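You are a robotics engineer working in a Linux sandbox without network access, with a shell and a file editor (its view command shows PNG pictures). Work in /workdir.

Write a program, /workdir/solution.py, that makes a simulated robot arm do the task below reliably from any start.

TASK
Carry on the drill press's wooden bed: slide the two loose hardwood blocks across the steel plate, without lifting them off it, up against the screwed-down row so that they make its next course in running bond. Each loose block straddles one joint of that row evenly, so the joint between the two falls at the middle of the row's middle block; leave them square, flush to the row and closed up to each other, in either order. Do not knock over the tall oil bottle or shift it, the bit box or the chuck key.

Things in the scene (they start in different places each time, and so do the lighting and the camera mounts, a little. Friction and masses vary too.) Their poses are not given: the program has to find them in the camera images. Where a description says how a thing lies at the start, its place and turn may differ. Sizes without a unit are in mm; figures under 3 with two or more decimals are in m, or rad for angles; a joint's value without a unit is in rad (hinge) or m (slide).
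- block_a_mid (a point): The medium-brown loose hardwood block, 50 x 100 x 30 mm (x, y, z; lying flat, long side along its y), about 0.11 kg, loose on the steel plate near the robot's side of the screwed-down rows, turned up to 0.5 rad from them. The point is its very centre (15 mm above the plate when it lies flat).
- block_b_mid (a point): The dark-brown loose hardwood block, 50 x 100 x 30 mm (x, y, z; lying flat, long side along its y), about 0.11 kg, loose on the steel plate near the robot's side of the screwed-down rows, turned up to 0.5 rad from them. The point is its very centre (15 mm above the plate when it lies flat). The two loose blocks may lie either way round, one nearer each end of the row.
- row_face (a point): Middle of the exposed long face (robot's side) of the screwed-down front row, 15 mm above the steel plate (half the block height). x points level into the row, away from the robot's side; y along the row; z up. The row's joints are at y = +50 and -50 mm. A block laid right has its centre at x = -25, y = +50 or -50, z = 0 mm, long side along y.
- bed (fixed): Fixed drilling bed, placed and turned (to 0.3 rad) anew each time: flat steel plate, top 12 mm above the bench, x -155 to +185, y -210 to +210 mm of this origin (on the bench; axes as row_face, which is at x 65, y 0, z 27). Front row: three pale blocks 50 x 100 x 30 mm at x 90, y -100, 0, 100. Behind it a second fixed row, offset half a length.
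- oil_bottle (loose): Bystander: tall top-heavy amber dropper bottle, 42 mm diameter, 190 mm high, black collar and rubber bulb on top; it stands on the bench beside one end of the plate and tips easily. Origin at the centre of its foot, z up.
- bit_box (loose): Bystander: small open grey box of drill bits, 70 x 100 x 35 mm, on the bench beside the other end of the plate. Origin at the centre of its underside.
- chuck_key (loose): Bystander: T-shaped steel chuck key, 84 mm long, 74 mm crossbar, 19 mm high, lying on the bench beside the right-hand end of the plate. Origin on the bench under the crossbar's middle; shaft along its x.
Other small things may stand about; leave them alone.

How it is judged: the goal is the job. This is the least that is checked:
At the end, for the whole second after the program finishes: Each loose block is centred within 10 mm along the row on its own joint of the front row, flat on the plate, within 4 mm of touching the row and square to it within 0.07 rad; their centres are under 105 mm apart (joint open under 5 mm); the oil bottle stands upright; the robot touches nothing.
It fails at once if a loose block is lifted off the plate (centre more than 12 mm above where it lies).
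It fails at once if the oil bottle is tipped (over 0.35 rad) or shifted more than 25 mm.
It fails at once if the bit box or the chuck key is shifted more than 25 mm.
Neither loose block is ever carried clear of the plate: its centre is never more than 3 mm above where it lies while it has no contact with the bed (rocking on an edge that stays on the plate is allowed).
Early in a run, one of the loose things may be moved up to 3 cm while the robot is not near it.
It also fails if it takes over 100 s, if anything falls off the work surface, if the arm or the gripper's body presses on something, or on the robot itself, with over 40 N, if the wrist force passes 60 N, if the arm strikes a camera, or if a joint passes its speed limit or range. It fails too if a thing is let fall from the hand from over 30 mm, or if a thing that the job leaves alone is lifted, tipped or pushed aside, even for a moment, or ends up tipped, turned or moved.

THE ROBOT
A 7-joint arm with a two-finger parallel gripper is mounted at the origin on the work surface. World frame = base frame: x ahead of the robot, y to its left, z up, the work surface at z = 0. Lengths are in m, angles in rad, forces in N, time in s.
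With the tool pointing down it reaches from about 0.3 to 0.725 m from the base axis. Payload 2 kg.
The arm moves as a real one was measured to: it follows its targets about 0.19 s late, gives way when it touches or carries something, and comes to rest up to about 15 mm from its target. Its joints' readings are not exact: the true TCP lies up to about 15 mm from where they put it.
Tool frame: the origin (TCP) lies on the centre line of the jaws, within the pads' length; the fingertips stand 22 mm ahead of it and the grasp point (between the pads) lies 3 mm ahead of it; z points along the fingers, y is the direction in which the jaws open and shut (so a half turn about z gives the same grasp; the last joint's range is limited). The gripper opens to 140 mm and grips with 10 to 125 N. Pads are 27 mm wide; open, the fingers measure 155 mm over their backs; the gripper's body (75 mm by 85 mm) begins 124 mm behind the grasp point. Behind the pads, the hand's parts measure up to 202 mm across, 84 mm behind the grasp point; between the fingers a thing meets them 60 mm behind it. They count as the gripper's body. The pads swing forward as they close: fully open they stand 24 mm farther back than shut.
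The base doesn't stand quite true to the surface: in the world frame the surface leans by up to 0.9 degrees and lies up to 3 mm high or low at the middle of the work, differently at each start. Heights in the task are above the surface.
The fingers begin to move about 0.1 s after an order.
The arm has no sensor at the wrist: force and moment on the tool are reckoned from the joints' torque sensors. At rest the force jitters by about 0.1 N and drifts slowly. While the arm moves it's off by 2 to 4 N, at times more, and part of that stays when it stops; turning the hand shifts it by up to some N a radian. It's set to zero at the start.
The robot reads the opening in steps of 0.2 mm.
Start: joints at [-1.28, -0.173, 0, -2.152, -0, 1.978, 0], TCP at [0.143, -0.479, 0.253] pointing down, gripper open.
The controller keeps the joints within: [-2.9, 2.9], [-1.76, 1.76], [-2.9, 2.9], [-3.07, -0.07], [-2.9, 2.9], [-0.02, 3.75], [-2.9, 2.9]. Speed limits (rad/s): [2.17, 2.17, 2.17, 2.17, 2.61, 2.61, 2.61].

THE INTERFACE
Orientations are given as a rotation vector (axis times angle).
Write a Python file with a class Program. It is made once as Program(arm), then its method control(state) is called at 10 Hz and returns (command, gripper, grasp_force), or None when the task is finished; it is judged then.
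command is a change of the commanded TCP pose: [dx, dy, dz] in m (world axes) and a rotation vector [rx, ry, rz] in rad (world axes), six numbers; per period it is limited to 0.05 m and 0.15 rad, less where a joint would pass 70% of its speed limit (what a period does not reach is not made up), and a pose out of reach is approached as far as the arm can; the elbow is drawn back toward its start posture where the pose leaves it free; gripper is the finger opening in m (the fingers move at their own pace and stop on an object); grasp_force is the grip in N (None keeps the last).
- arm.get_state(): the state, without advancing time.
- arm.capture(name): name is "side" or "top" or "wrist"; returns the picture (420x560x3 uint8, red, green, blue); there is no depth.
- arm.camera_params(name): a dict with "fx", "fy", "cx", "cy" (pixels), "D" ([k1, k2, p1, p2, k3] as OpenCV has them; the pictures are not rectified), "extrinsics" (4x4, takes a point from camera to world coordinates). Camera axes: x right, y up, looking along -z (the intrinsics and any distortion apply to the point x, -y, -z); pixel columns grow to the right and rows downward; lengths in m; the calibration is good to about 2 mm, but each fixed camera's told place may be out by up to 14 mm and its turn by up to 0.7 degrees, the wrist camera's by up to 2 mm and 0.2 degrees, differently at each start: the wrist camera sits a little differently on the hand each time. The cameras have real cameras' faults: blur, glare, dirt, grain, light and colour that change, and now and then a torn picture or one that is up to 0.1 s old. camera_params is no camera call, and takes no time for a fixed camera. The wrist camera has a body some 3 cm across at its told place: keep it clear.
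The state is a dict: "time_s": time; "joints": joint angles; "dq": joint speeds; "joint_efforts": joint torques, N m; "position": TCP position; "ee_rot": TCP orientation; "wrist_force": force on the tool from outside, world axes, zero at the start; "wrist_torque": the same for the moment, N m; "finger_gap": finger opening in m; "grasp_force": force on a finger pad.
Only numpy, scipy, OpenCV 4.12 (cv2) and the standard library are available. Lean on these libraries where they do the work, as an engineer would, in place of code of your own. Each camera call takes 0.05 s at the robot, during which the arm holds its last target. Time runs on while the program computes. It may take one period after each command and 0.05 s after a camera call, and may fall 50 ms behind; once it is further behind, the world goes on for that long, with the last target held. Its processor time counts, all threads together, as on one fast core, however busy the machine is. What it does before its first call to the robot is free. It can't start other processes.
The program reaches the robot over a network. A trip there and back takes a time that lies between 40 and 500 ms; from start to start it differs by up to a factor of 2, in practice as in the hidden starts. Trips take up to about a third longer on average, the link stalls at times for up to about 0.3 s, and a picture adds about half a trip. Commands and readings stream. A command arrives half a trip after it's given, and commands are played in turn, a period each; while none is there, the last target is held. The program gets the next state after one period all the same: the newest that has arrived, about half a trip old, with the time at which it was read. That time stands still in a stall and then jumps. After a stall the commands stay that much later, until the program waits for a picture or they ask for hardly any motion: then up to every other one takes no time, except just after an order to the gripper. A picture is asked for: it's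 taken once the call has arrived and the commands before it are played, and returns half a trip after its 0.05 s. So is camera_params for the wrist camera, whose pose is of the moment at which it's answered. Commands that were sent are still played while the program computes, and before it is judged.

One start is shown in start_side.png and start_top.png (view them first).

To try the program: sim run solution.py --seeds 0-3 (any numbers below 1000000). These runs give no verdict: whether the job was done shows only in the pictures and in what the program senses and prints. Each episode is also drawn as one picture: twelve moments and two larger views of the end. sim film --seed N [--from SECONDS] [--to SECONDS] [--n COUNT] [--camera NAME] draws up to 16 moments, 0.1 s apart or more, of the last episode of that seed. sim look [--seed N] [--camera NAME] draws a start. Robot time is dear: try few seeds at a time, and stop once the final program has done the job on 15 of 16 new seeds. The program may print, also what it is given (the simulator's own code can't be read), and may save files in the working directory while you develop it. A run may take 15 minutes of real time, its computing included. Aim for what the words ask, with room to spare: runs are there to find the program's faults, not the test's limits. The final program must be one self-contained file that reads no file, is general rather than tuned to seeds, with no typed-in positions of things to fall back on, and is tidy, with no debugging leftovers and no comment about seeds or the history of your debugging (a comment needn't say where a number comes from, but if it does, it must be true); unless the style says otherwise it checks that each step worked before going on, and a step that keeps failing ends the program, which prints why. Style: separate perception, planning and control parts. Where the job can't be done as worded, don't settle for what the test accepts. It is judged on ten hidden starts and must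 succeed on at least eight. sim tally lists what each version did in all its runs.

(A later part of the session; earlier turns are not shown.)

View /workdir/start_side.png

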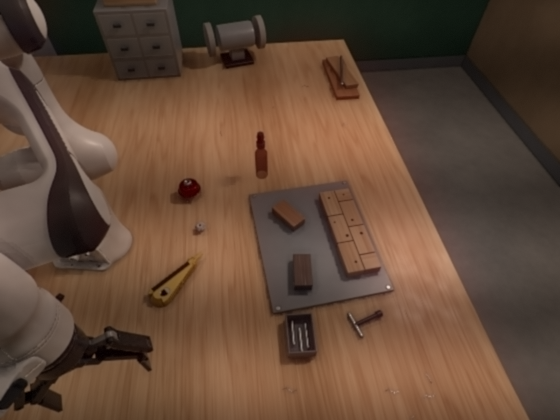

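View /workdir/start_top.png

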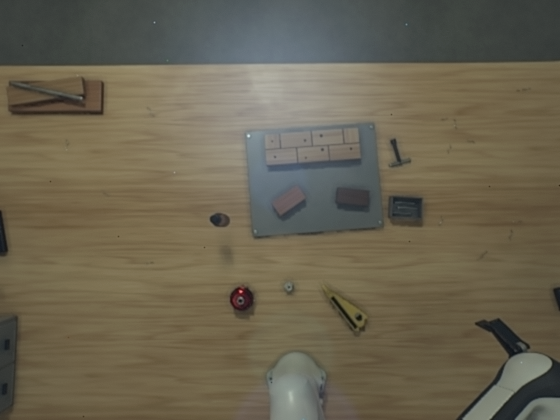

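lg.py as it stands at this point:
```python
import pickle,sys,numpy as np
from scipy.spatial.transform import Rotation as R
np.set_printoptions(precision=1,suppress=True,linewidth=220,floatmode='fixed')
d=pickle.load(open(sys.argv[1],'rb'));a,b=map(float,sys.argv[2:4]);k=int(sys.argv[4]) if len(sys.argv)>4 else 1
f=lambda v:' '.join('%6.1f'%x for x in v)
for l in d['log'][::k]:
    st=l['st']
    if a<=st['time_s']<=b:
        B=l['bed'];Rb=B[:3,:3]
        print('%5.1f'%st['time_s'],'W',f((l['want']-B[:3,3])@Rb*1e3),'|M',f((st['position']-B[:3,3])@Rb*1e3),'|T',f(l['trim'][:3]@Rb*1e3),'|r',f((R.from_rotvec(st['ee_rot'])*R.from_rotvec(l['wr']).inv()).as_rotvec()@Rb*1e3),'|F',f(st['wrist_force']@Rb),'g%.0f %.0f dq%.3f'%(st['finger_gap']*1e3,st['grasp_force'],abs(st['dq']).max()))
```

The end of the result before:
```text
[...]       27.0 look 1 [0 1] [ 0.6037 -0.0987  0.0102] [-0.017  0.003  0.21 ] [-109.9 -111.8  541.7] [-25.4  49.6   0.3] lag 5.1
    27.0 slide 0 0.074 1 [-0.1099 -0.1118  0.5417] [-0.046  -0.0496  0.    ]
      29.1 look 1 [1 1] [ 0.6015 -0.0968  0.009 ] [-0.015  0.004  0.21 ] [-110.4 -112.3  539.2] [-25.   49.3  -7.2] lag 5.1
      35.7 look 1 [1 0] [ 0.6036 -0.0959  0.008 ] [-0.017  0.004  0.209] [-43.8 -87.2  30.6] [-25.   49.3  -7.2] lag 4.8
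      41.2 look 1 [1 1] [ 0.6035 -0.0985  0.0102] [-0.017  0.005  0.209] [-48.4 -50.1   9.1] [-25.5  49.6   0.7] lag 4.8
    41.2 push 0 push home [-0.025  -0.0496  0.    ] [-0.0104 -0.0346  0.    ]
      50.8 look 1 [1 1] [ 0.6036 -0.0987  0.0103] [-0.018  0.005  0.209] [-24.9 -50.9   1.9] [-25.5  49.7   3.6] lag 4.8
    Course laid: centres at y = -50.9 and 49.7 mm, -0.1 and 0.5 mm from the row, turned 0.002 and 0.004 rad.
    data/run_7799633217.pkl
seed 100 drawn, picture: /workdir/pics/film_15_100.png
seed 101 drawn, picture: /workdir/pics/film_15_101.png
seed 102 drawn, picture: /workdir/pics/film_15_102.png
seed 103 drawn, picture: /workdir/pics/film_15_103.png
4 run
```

```bash
cd /workdir; python3 -c "
import cv2,mont
mont.mont([cv2.imread('pics/film_15_%d.png'%s)[675:] for s in range(100,104)],'m.png',2,.85)"; python3 lg.py data/run_7811537221.pkl 43 58.5 2; python3 lg.py data/run_7811537221.pkl 30 40 2
```

View /workdir/m.png

```text
 43.0 W  -91.3   50.8   70.0 |M  -74.5   45.8   69.7 |T   -3.4    2.8    3.1 |r    7.0   25.9   16.8 |F    0.9    0.4   -0.5 g0 0 dq0.345
 43.2 W  -91.3   50.8   70.0 |M  -88.3   53.1   66.7 |T   -4.1    1.9    4.3 |r    7.3   24.0   16.3 |F    1.1    0.8    0.2 g0 0 dq0.135
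 43.4 W  -91.3   50.8   70.0 |M  -91.5   52.9   67.4 |T   -2.6    1.7    4.4 |r    8.4   16.7   10.4 |F    1.3    0.6   -0.1 g0 0 dq0.096
 43.6 W  -91.3   50.9   65.5 |M  -93.0   52.5   69.2 |T   -1.7    1.5    4.0 |r    9.9    8.4    2.7 |F    1.1    0.6   -0.9 g0 0 dq0.056
 43.8 W  -91.3   51.3   55.0 |M  -93.4   52.4   70.2 |T   -1.8    0.8    4.0 |r   10.4    5.7    0.2 |F    1.4    0.8   -1.1 g0 0 dq0.002
 44.0 W  -91.4   51.7   43.3 |M  -93.8   52.3   69.1 |T   -1.0    0.4    4.2 |r   10.6    4.8    0.2 |F    1.4    1.0    0.2 g0 0 dq0.066
 44.2 W  -91.4   52.0   35.2 |M  -95.8   52.6   63.0 |T    1.0    0.2    3.9 |r   11.5    1.3   -1.2 |F    1.0    0.5    0.9 g0 0 dq0.142
 44.4 W  -91.4   52.0   34.0 |M  -96.9   53.3   52.0 |T    2.5   -0.4    3.7 |r   11.3   -0.0   -3.0 |F    0.4    0.7    0.7 g0 0 dq0.120
 44.6 W  -91.4   52.0   34.0 |M  -96.7   53.1   41.0 |T    3.4   -0.7    4.2 |r    8.6    2.4   -2.1 |F    0.2    0.1   -0.0 g0 0 dq0.076
 44.8 W  -91.4   52.0   34.0 |M  -96.6   52.1   37.3 |T    4.8   -0.4    4.0 |r    5.6    3.3   -0.8 |F   -0.2    0.4   -0.2 g0 0 dq0.016
 45.0 W  -91.4   52.0   34.0 |M  -95.8   51.7   37.5 |T    6.0   -0.2    2.2 |r    4.1    0.6   -0.9 |F   -0.8    0.3   -0.2 g0 0 dq0.011
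 45.2 W  -91.4   52.0   34.0 |M  -95.3   51.8   37.6 |T    6.7   -0.4    1.3 |r    3.5   -0.8   -1.0 |F   -1.0    0.5   -0.4 g0 0 dq0.007
 45.4 W  -91.4   52.0   34.0 |M  -95.2   51.9   37.2 |T    7.7   -0.4    1.0 |r    2.8   -0.6   -0.5 |F   -0.9    0.4   -0.1 g0 0 dq0.016
 45.6 W  -91.4   52.0   34.0 |M  -94.6   51.7   36.1 |T    8.5   -0.1    0.6 |r    1.8   -0.0   -0.1 |F   -1.2    0.4    0.0 g0 0 dq0.020
 45.8 W  -90.2   52.0   34.0 |M  -93.8   51.6   35.5 |T    0.0   -0.0    0.1 |r    1.4   -0.2   -0.3 |F   -1.5    0.2   -0.2 g0 0 dq0.016
 46.0 W  -86.9   52.0   34.0 |M  -93.0   52.0   35.2 |T    0.0   -0.2   -0.1 |r    1.1   -0.6   -0.5 |F   -1.8    0.1   -0.1 g0 0 dq0.016
 46.2 W  -82.0   52.0   34.0 |M  -93.5   53.5   35.2 |T    0.0   -0.9   -0.3 |r    0.6   -0.6   -0.0 |F   -1.2    0.0    0.0 g0 0 dq0.009
 46.4 W  -76.0   51.8   34.0 |M  -93.5   53.0   35.0 |T    0.0   -1.1   -0.6 |r    0.2   -0.4   -0.7 |F   -1.3    0.1    0.1 g0 0 dq0.011
 46.6 W  -69.3   51.4   34.0 |M  -92.3   51.7   34.6 |T    0.0   -0.5   -0.7 |r   -0.4   -0.7   -3.2 |F   -1.8    0.5    0.1 g0 0 dq0.043
 46.8 W  -62.6   50.9   34.0 |M  -86.5   51.4   34.6 |T    0.0   -0.3   -0.8 |r    0.1   -5.3   -5.7 |F   -1.4   -0.1    0.5 g0 0 dq0.098
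 47.0 W  -56.2   50.6   34.0 |M  -78.8   52.1   34.3 |T    0.0   -0.7   -0.9 |r    1.0  -11.0   -7.4 |F   -1.7    0.4   -0.2 g0 0 dq0.108
 47.2 W  -50.6   50.6   34.0 |M  -70.6   52.9   33.8 |T    0.0   -1.3   -0.7 |r    2.0  -17.0   -9.1 |F   -1.7    0.9    0.2 g-0 0 dq0.122
 47.4 W  -46.5   50.6   34.0 |M  -64.0   52.9   33.3 |T    0.0   -1.8   -0.4 |r    1.4  -17.7  -11.3 |F   -0.5    0.1    0.9 g-0 0 dq0.139
 47.6 W  -44.1   50.6   34.0 |M  -57.9   52.6   33.3 |T    0.0   -2.3   -0.2 |r   -0.9  -11.9  -13.6 |F   -3.2    0.8    2.8 g-0 2 dq0.164
 47.8 W  -43.8   50.6   34.0 |M  -57.7   52.4   33.4 |T    0.0   -2.7   -0.1 |r   -4.3    1.7  -12.1 |F   -2.8   -0.0    1.3 g-0 1 dq0.090
 48.0 W  -43.8   50.6   34.0 |M  -57.6   52.3   33.4 |T    0.0   -3.1    0.1 |r   -6.0    8.4   -8.0 |F   -3.4    0.1    1.6 g-0 2 dq0.029
 48.2 W  -43.8   50.6   34.0 |M  -57.6   52.2   33.4 |T    0.0   -3.5    0.2 |r   -6.1    9.0   -4.4 |F   -3.4    0.8    1.7 g-0 2 dq0.013
 48.4 W  -50.2   50.6   34.0 |M  -57.6   52.2   33.4 |T    0.0   -3.9    0.3 |r   -6.1    9.0   -2.6 |F   -3.3    1.3    1.7 g-0 2 dq0.008
 48.5 W  -63.2   50.6   34.0 |M  -57.6   52.2   33.4 |T    0.0   -4.1    0.4 |r   -6.1    9.0   -2.1 |F   -3.3    1.5    1.6 g-0 2 dq0.006
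 48.8 W  -74.1   50.6   34.0 |M  -57.6   52.2   33.4 |T    0.0   -4.4    0.6 |r   -6.1    9.1   -1.0 |F   -3.0    1.6    1.9 g-0 2 dq0.001
 49.0 W  -75.8   50.6   34.0 |M  -58.0   51.8   32.4 |T    0.0   -4.8    1.2 |r   -5.9    8.4   -1.4 |F    1.0    0.6    0.8 g-0 0 dq0.086
 49.2 W  -75.8   50.6   36.7 |M  -63.6   50.1   28.2 |T    0.1   -4.3    2.2 |r   -5.7    7.9   -2.1 |F    1.8    0.6    0.2 g-0 0 dq0.183
 49.4 W  -75.8   50.6   52.9 |M  -71.8   48.4   27.8 |T   -0.0   -3.2    4.9 |r   -5.1    6.1   -1.9 |F    1.3    0.3   -0.9 g-0 0 dq0.124
 49.6 W  -75.8   50.6   72.5 |M  -74.4   47.8   30.6 |T   -0.6   -2.5    5.0 |r   -4.3    2.5   -2.0 |F    1.2    0.0   -1.1 g-0 0 dq0.050
 49.8 W  -75.8   50.6   82.0 |M  -72.0   48.3   36.9 |T   -2.0   -2.2    3.6 |r   -2.0   -7.6   -2.0 |F    0.0    0.4   -3.2 g0 0 dq0.100
 50.0 W  -67.0   42.3   85.3 |M  -69.2   48.8   52.1 |T   -4.5   -1.9    4.3 |r    0.7  -20.3   -1.9 |F    0.7    1.2   -1.7 g-0 0 dq0.200
 50.2 W  -46.8   23.1   92.8 |M  -70.8   48.2   73.5 |T   -5.3   -1.0    5.0 |r    1.3  -24.5   -1.5 |F    0.0    0.5   -0.6 g-0 0 dq0.161
 50.4 W  -24.2    1.8  101.3 |M  -73.3   47.5   81.9 |T   -3.5   -1.3    5.5 |r    0.3  -21.0    0.6 |F    1.2    1.3   -0.3 g31 0 dq0.082
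 50.6 W   -8.5  -13.1  107.1 |M  -70.4   39.0   87.6 |T   -3.0   -1.1    4.9 |r   -2.8  -13.3    4.3 |F   -0.9    2.2   -0.5 g81 0 dq0.202
 50.8 W   -6.1  -15.3  108.0 |M  -53.5   17.4  100.5 |T   -3.0   -1.1    4.9 |r   -6.7  -13.0    3.9 |F   -0.5    1.8   -0.3 g129 0 dq0.407
 51.0 W   -6.1  -15.3  108.0 |M  -29.3   -8.4  110.4 |T   -3.0   -1.1    4.9 |r  -11.3  -13.0    2.1 |F   -0.3    0.7    0.6 g140 0 dq0.389
 51.2 W   -6.1  -15.3  108.0 |M  -15.5  -20.0  111.8 |T   -3.0   -1.1    4.9 |r  -13.6  -10.2    2.4 |F    0.1   -0.6    0.0 g140 0 dq0.172
 51.4 W   -6.9  -17.4  107.5 |M  -12.4  -20.1  111.0 |T   -1.1    0.8    3.9 |r  -14.3   -7.6    3.2 |F   -0.7   -0.0    0.2 g140 0 dq0.034
 52.1 W  -10.1  -35.0  101.3 |M  -11.9  -20.1  111.2 |T    1.0    2.7    2.8 |r  -14.6   -6.9    3.3 |F   -0.6   -0.1    0.1 g140 0 dq0.001
 52.3 W  -15.3  -62.6   91.7 |M  -11.7  -20.7  110.2 |T    1.3    1.3    1.9 |r  -13.9   -5.6    4.0 |F   -0.2    1.1    0.6 g99 0 dq0.053
 52.5 W  -20.7  -92.1   81.4 |M  -12.5  -31.4  104.9 |T    1.6    0.9    1.9 |r  -10.6    2.9    4.3 |F   -0.0    3.0    1.0 g51 0 dq0.174
 52.7 W  -25.1 -115.7   73.1 |M  -15.5  -59.9   95.9 |T    1.7    1.8    1.7 |r   -7.9   17.4    2.4 |F    0.3    1.5   -0.0 g14 0 dq0.270
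 52.9 W  -26.9 -125.3   69.8 |M  -20.3  -92.2   85.4 |T    1.7    1.8    1.7 |r   -5.3   20.7   -0.4 |F    0.3    1.9   -0.5 g14 0 dq0.251
 53.1 W  -26.9 -125.3   69.8 |M  -25.8 -116.8   76.0 |T    1.9    2.2    0.7 |r   -2.4   20.5   -1.1 |F    0.6    2.1   -0.0 g14 0 dq0.155
 53.3 W  -26.9 -125.3   69.8 |M  -28.5 -127.2   72.1 |T    2.6    2.8   -0.2 |r   -1.5   20.7   -0.7 |F    0.6    1.7    0.9 g14 0 dq0.030
 53.5 W  -26.9 -125.3   68.5 |M  -27.3 -127.6   71.0 |T    2.6    3.5   -0.0 |r   -1.8   14.5    0.4 |F    0.1    1.8    1.8 g14 0 dq0.086
 53.7 W  -26.9 -125.0   60.4 |M  -26.3 -126.9   68.9 |T    2.0    3.9    0.1 |r   -2.0    7.0    1.5 |F   -0.1    0.9    1.5 g14 0 dq0.047
 53.9 W  -27.0 -124.6   48.8 |M  -26.1 -125.6   67.8 |T    2.0    3.8   -0.0 |r   -1.6    4.6    3.5 |F   -0.1    0.2    1.3 g14 0 dq0.042
 54.1 W  -27.0 -124.3   38.3 |M  -27.3 -124.5   63.5 |T    2.3    3.5   -0.0 |r   -1.1    1.8    4.8 |F   -0.2   -0.2    1.3 g14 0 dq0.110
 54.3 W  -27.1 -124.1   33.8 |M  -28.6 -124.1   53.3 |T    2.9    3.3    0.0 |r   -0.6    0.0    5.0 |F   -0.1    0.4    1.5 g14 0 dq0.134
 54.5 W  -27.1 -124.1   33.8 |M  -29.2 -124.1   41.8 |T    3.6    3.3    0.1 |r   -0.2    1.1    4.8 |F    0.4    0.8    1.0 g14 0 dq0.092
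 54.7 W  -27.1 -124.1   33.8 |M  -29.0 -124.1   34.4 |T    4.1    3.4    0.0 |r    0.4    2.2    4.5 |F    0.7    0.7    0.2 g14 0 dq0.030
 54.9 W  -27.1 -123.3   33.8 |M  -28.4 -124.0   33.7 |T    4.4    3.3    0.1 |r    1.3    0.7    4.4 |F    0.5    1.0    0.4 g14 0 dq0.011
 55.1 W  -27.1 -121.2   33.8 |M  -28.0 -123.8   33.8 |T    4.7    3.3    0.1 |r    2.0   -0.4    4.4 |F    0.3    0.7    0.2 g14 0 dq0.009
 55.3 W  -27.1 -118.4   33.8 |M  -28.0 -123.1   33.8 |T    4.9    3.4    0.0 |r    2.8   -0.6    5.1 |F    0.0    0.3   -0.0 g14 0 dq0.011
 55.5 W  -27.1 -115.3   33.8 |M  -27.8 -121.1   33.8 |T    5.2    3.3    0.0 |r    3.9   -0.7    7.8 |F    0.4    0.2   -0.5 g14 0 dq0.018
 55.7 W  -27.1 -112.4   33.8 |M  -27.6 -118.4   33.8 |T    5.3    3.4    0.0 |r    5.4   -0.7   11.5 |F    0.5   -0.5   -0.5 g14 0 dq0.022
 55.9 W  -27.1 -110.3   33.8 |M  -27.4 -115.7   33.8 |T    5.4    3.4    0.0 |r    7.1   -0.9   12.6 |F    0.8   -0.4   -0.3 g14 0 dq0.033
 56.1 W  -27.1 -109.5   33.8 |M  -27.3 -112.7   33.8 |T    5.4    3.4    0.0 |r    8.7   -0.9    7.9 |F    0.0   -0.9    0.1 g14 0 dq0.042
 56.3 W  -27.1 -109.5   33.8 |M  -27.2 -111.5   33.8 |T    5.4    3.4    0.0 |r    9.5   -0.9    3.1 |F    0.2   -1.5    0.2 g14 0 dq0.032
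 56.5 W  -27.1 -109.5   33.8 |M  -27.1 -110.1   33.8 |T    5.5    3.4    0.0 |r   10.0   -0.9   -0.3 |F   -0.1   -0.9   -0.2 g14 0 dq0.020
 56.7 W  -27.1 -118.5   33.8 |M  -27.1 -109.2   33.8 |T    5.5    0.0   -0.0 |r   10.0   -0.9   -1.9 |F   -0.5   -0.9    0.0 g14 0 dq0.012
 56.9 W  -27.1 -127.5   33.8 |M  -27.1 -108.8   33.8 |T    5.5    0.0   -0.0 |r    9.9   -0.9   -2.8 |F   -0.1   -0.6   -0.0 g14 0 dq0.002
 57.1 W  -27.1 -127.5   33.8 |M  -27.2 -112.2   33.8 |T    5.5    0.0   -0.0 |r    9.2   -0.9   -8.0 |F    0.2    1.9    0.1 g14 0 dq0.047
 57.3 W  -27.1 -127.5   43.3 |M  -27.8 -121.2   33.8 |T    5.9    0.0   -0.0 |r    7.8   -0.8  -21.8 |F    0.1    1.7   -0.1 g14 0 dq0.049
 57.5 W  -27.1 -127.5   62.9 |M  -28.0 -123.9   33.7 |T    6.2   -1.5    0.0 |r    5.8   -0.7  -23.3 |F    0.6    2.6    0.1 g14 0 dq0.020
 57.7 W  -27.1 -127.5   79.1 |M  -25.3 -124.9   36.1 |T    5.4   -2.3   -0.0 |r    2.1   -5.8  -19.4 |F    0.0    2.0   -1.1 g14 0 dq0.058
 57.9 W  -26.5 -124.4   82.5 |M  -19.0 -125.8   50.0 |T    1.7   -2.2    0.2 |r   -0.6  -18.2  -12.6 |F    0.2    0.3   -2.1 g14 0 dq0.178
 58.1 W  -22.5 -103.2   87.4 |M  -18.0 -126.0   67.2 |T   -0.9   -2.9   -0.0 |r   -0.9  -20.4   -8.5 |F    0.8    0.7   -0.7 g14 0 dq0.172
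 58.3 W  -16.6  -71.3   94.9 |M  -21.1 -125.0   77.3 |T   -1.7   -3.8    0.4 |r   -0.2  -14.9   -5.2 |F    0.8   -0.2   -0.1 g47 0 dq0.082
 58.5 W  -10.7  -39.4  102.3 |M  -22.6 -113.3   79.1 |T   -1.7   -3.3    2.1 |r    4.0   -6.9   11.4 |F    0.2   -1.7   -1.0 g93 0 dq0.100
 30.0 W -163.1   51.5   63.3 |M -163.4   52.1   70.1 |T   -1.8    4.4    2.8 |r   -2.3    8.5    4.6 |F    1.3   -0.1    0.9 g74 0 dq0.159
 30.2 W -163.1   51.5   63.3 |M -165.6   51.1   65.4 |T   -0.5    4.7    2.9 |r   -1.1    4.6    3.2 |F    1.0    0.4    0.4 g74 0 dq0.035
 30.4 W -163.1   51.5   63.3 |M -166.0   51.0   65.0 |T    0.5    4.9    2.4 |r   -1.0    4.9    2.7 |F    1.1    0.2    0.5 g74 0 dq0.015
 30.6 W -163.1   51.5   63.3 |M -165.7   51.1   65.0 |T    0.7    4.8    1.6 |r   -0.8    3.8    2.5 |F    1.1    0.1    0.3 g74 0 dq0.016
 30.8 W -163.1   51.7   58.2 |M -164.4   51.3   65.4 |T    0.7    4.9    1.1 |r    0.1    0.1    1.4 |F    0.7   -0.3   -0.0 g74 0 dq0.014
 31.0 W -163.2   52.1   47.1 |M -164.1   51.3   65.4 |T    1.1    5.0    0.7 |r    0.2   -0.7    1.1 |F    0.5   -0.3    0.2 g74 0 dq0.012
 31.2 W -163.2   52.5   36.0 |M -164.1   51.5   62.9 |T    1.5    5.0    1.0 |r    0.6   -1.6    1.1 |F    0.7   -0.5    1.4 g74 0 dq0.091
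 31.4 W -163.3   52.6   30.9 |M -164.3   52.1   52.9 |T    1.7    4.8    1.2 |r    1.7   -2.0    0.7 |F    1.0   -0.2    1.0 g74 0 dq0.162
 31.6 W -163.3   52.6   30.9 |M -164.7   52.7   40.5 |T    2.2    4.7    0.9 |r    2.4    0.1    0.2 |F    0.6    0.3    0.6 g74 0 dq0.124
 31.8 W -163.3   52.6   30.9 |M -164.9   52.8   33.3 |T    2.7    4.7    0.7 |r    2.2    2.8   -0.1 |F   -0.0   -0.1    0.4 g74 0 dq0.042
 32.0 W -163.3   52.6   30.9 |M -164.6   52.7   32.3 |T    2.9    4.7   -1.9 |r    2.3    2.3   -0.6 |F    0.2   -0.1    0.8 g74 0 dq0.012
 32.2 W -163.3   52.6   30.9 |M -164.0   53.0   32.5 |T    2.9    4.5   -3.5 |r    2.6    0.3   -0.9 |F   -0.2   -0.3    0.6 g74 0 dq0.010
 32.4 W -163.3   52.6   30.9 |M -163.5   53.2   31.8 |T    2.9    4.3   -4.4 |r    2.9   -1.0   -1.0 |F   -0.3   -0.6    0.0 g62 0 dq0.026
 32.6 W -163.3   52.6   30.9 |M -163.8   53.1   29.5 |T    3.1    4.2   -6.1 |r    2.5    0.3   -1.0 |F   -1.0   -0.7    0.2 g53 0 dq0.025
 32.8 W -162.6   52.8   30.9 |M -163.0   53.3   29.2 |T    3.0    4.1   -7.3 |r    3.0   -1.8   -0.9 |F    0.2   -0.0   -0.5 g48 40 dq0.017
 33.0 W -157.3   54.3   30.9 |M -163.0   53.3   28.9 |T    2.8    3.9   -7.7 |r    2.8   -1.6    0.7 |F   -1.1   -0.0    3.1 g48 40 dq0.007
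 33.2 W -147.9   56.9   30.9 |M -163.0   53.3   28.9 |T    3.1    3.8   -7.9 |r    2.6   -1.7    3.6 |F   -1.2   -0.2    3.5 g48 40 dq0.006
 33.4 W -135.2   60.4   30.9 |M -161.9   53.6   29.0 |T    3.2    3.7   -7.9 |r    2.7   -2.5    6.2 |F   -2.4   -0.5    2.6 g48 40 dq0.055
 33.6 W -120.5   64.5   30.9 |M -154.1   55.6   29.2 |T    3.1    3.6   -7.8 |r    4.3   -8.0    7.6 |F   -2.3   -0.7    2.6 g48 40 dq0.160
 33.8 W -104.7   68.9   30.9 |M -139.1   59.5   29.8 |T    3.1    3.6   -7.5 |r    7.6  -18.8    7.8 |F   -2.4   -0.2    2.5 g48 40 dq0.227
 34.0 W  -88.9   73.3   30.9 |M -125.0   63.3   30.1 |T    3.3    3.6   -7.1 |r    8.3  -20.2    8.3 |F   -1.4   -1.2    2.6 g48 40 dq0.293
 34.2 W  -74.2   77.4   30.9 |M -112.0   67.1   30.2 |T    2.9    3.4   -6.9 |r    7.1  -14.5    8.4 |F   -1.6   -1.1    3.0 g48 40 dq0.338
 34.4 W  -61.6   80.9   30.9 |M  -95.0   72.1   30.3 |T    2.8    3.2   -6.8 |r    5.5   -7.5    6.6 |F   -0.7   -0.2    3.4 g48 40 dq0.328
 34.6 W  -52.1   83.5   30.9 |M  -79.9   76.3   30.4 |T    3.2    3.2   -6.6 |r    4.7   -4.2    4.9 |F   -0.9   -0.3    3.8 g48 40 dq0.287
 34.8 W  -46.9   85.0   30.9 |M  -66.4   79.9   30.6 |T    3.0    3.1   -6.5 |r    4.2   -3.0    1.9 |F   -1.4   -0.0    2.7 g48 40 dq0.256
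 35.0 W  -46.2   85.2   30.9 |M  -55.5   83.1   30.8 |T    3.1    3.1   -6.4 |r    3.9   -2.5   -1.4 |F   -2.0    1.1    2.8 g48 40 dq0.202
 35.2 W  -46.2   85.2   30.9 |M  -48.7   85.2   30.9 |T    3.1    3.1   -6.4 |r    3.7   -2.4   -2.8 |F   -1.5    0.6    3.6 g48 40 dq0.115
 35.4 W  -46.2   85.2   30.9 |M  -45.6   86.1   30.9 |T    3.1    3.1   -6.4 |r    3.5   -2.1   -3.1 |F   -1.5   -0.1    4.0 g48 40 dq0.026
 35.6 W  -47.7   81.4   27.5 |M  -46.8   82.9   27.4 |T    2.8    2.7   -6.2 |r    3.4   -1.8   -3.1 |F   -1.4   -0.3    4.1 g48 40 dq0.001
 36.2 W  -47.7   79.0   27.7 |M  -46.8   82.9   27.5 |T    2.4    2.3   -6.1 |r    3.2   -1.9   -2.3 |F   -1.6   -0.1    4.1 g48 40 dq0.001
 36.4 W  -47.5   74.8   28.2 |M  -46.8   82.8   27.5 |T    2.3    2.2   -6.0 |r    3.1   -2.0   -0.9 |F   -1.5    0.2    4.1 g48 40 dq0.001
 36.6 W  -47.4   69.5   28.7 |M  -46.7   82.6   27.5 |T    2.1    2.1   -6.0 |r    2.9   -2.2    0.6 |F   -0.8    1.1    3.5 g48 40 dq0.009
 36.8 W  -47.2   63.6   29.4 |M  -45.9   79.4   27.4 |T    1.4    2.2   -6.2 |r    0.8   -2.8   -2.0 |F   -0.5    1.5    2.9 g48 40 dq0.034
 37.0 W  -47.1   57.9   29.9 |M  -44.8   75.2   27.3 |T    0.4    2.2   -6.5 |r   -1.8   -3.4   -5.9 |F    0.2    2.1    3.3 g48 40 dq0.031
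 37.2 W  -46.9   53.1   30.5 |M  -43.8   71.0   27.3 |T   -0.6    2.1   -7.0 |r   -3.7   -3.5  -10.5 |F   -0.6    2.8    3.2 g48 40 dq0.027
 37.4 W  -46.8   49.7   30.8 |M  -42.6   66.0   27.2 |T   -1.9    2.2   -7.5 |r   -4.2   -3.4  -15.1 |F   -0.1    3.1    1.9 g48 40 dq0.044
 37.6 W  -46.8   48.4   30.9 |M  -41.5   60.8   27.1 |T   -3.6    2.2   -8.1 |r   -4.4   -3.1  -14.2 |F   -0.3    2.7    2.0 g48 40 dq0.050
 37.8 W  -46.8   48.4   30.9 |M  -40.7   57.2   27.1 |T   -5.3    1.4   -8.7 |r   -4.4   -2.9  -10.9 |F   -0.3    2.7    3.6 g48 40 dq0.039
 38.0 W  -46.8   48.4   30.9 |M  -40.4   56.0   27.0 |T   -6.9   -0.6   -9.2 |r   -4.4   -2.7   -7.4 |F   -0.5    3.0    4.8 g48 40 dq0.017
 38.2 W  -46.8   48.4   30.9 |M  -40.7   55.5   27.0 |T   -8.4   -2.8   -9.7 |r   -4.5   -2.4   -5.1 |F    0.3    3.0    4.7 g48 40 dq0.018
 38.4 W  -46.8   48.4   30.9 |M  -41.7   53.6   27.0 |T   -9.5   -3.5   -9.9 |r   -4.8   -1.0   -3.0 |F    0.5    2.9    5.0 g48 40 dq0.028
 38.6 W  -46.8   48.4   30.9 |M  -43.3   50.6   26.9 |T  -10.1   -3.3  -10.0 |r   -5.2    1.1   -1.4 |F    0.7    2.6    4.8 g48 40 dq0.031
 38.8 W  -46.8   48.4   30.9 |M  -44.6   48.9   26.9 |T  -10.3   -3.3  -10.0 |r   -5.5    2.6   -0.9 |F    0.9    2.0    4.8 g48 40 dq0.023
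 39.0 W  -46.8   48.4   30.9 |M  -45.8   48.1   26.9 |T  -10.4   -3.3  -10.0 |r   -5.8    3.9   -0.9 |F    2.0    1.9    4.5 g48 40 dq0.010
 39.2 W  -46.8   48.4   30.9 |M  -46.4   47.8   27.0 |T  -10.4   -3.3  -10.0 |r   -5.9    4.4   -0.3 |F    1.9    1.7    4.6 g48 40 dq0.008
 39.4 W  -46.8   48.4   33.5 |M  -51.9   45.8   22.5 |T   -8.6   -2.4   -0.5 |r   -7.9   13.5    0.1 |F   -1.8    2.0    4.3 g64 2 dq0.032
 39.5 W  -46.8   48.4   49.1 |M  -52.2   45.8   22.5 |T   -6.5   -1.4   -1.1 |r   -7.9   13.7    0.8 |F    1.4    1.9    3.0 g64 1 dq0.001
 39.8 W  -46.8   48.4   67.9 |M  -51.5   45.7   23.8 |T   -5.9   -0.9   -1.9 |r   -7.4   11.5    0.5 |F    0.2    1.5   -0.3 g64 0 dq0.040
 40.0 W  -46.8   48.4   77.0 |M  -48.3   45.9   34.9 |T   -6.3   -0.5   -1.9 |r   -4.7   -0.3   -0.3 |F    0.5   -0.2   -1.3 g64 0 dq0.147
```

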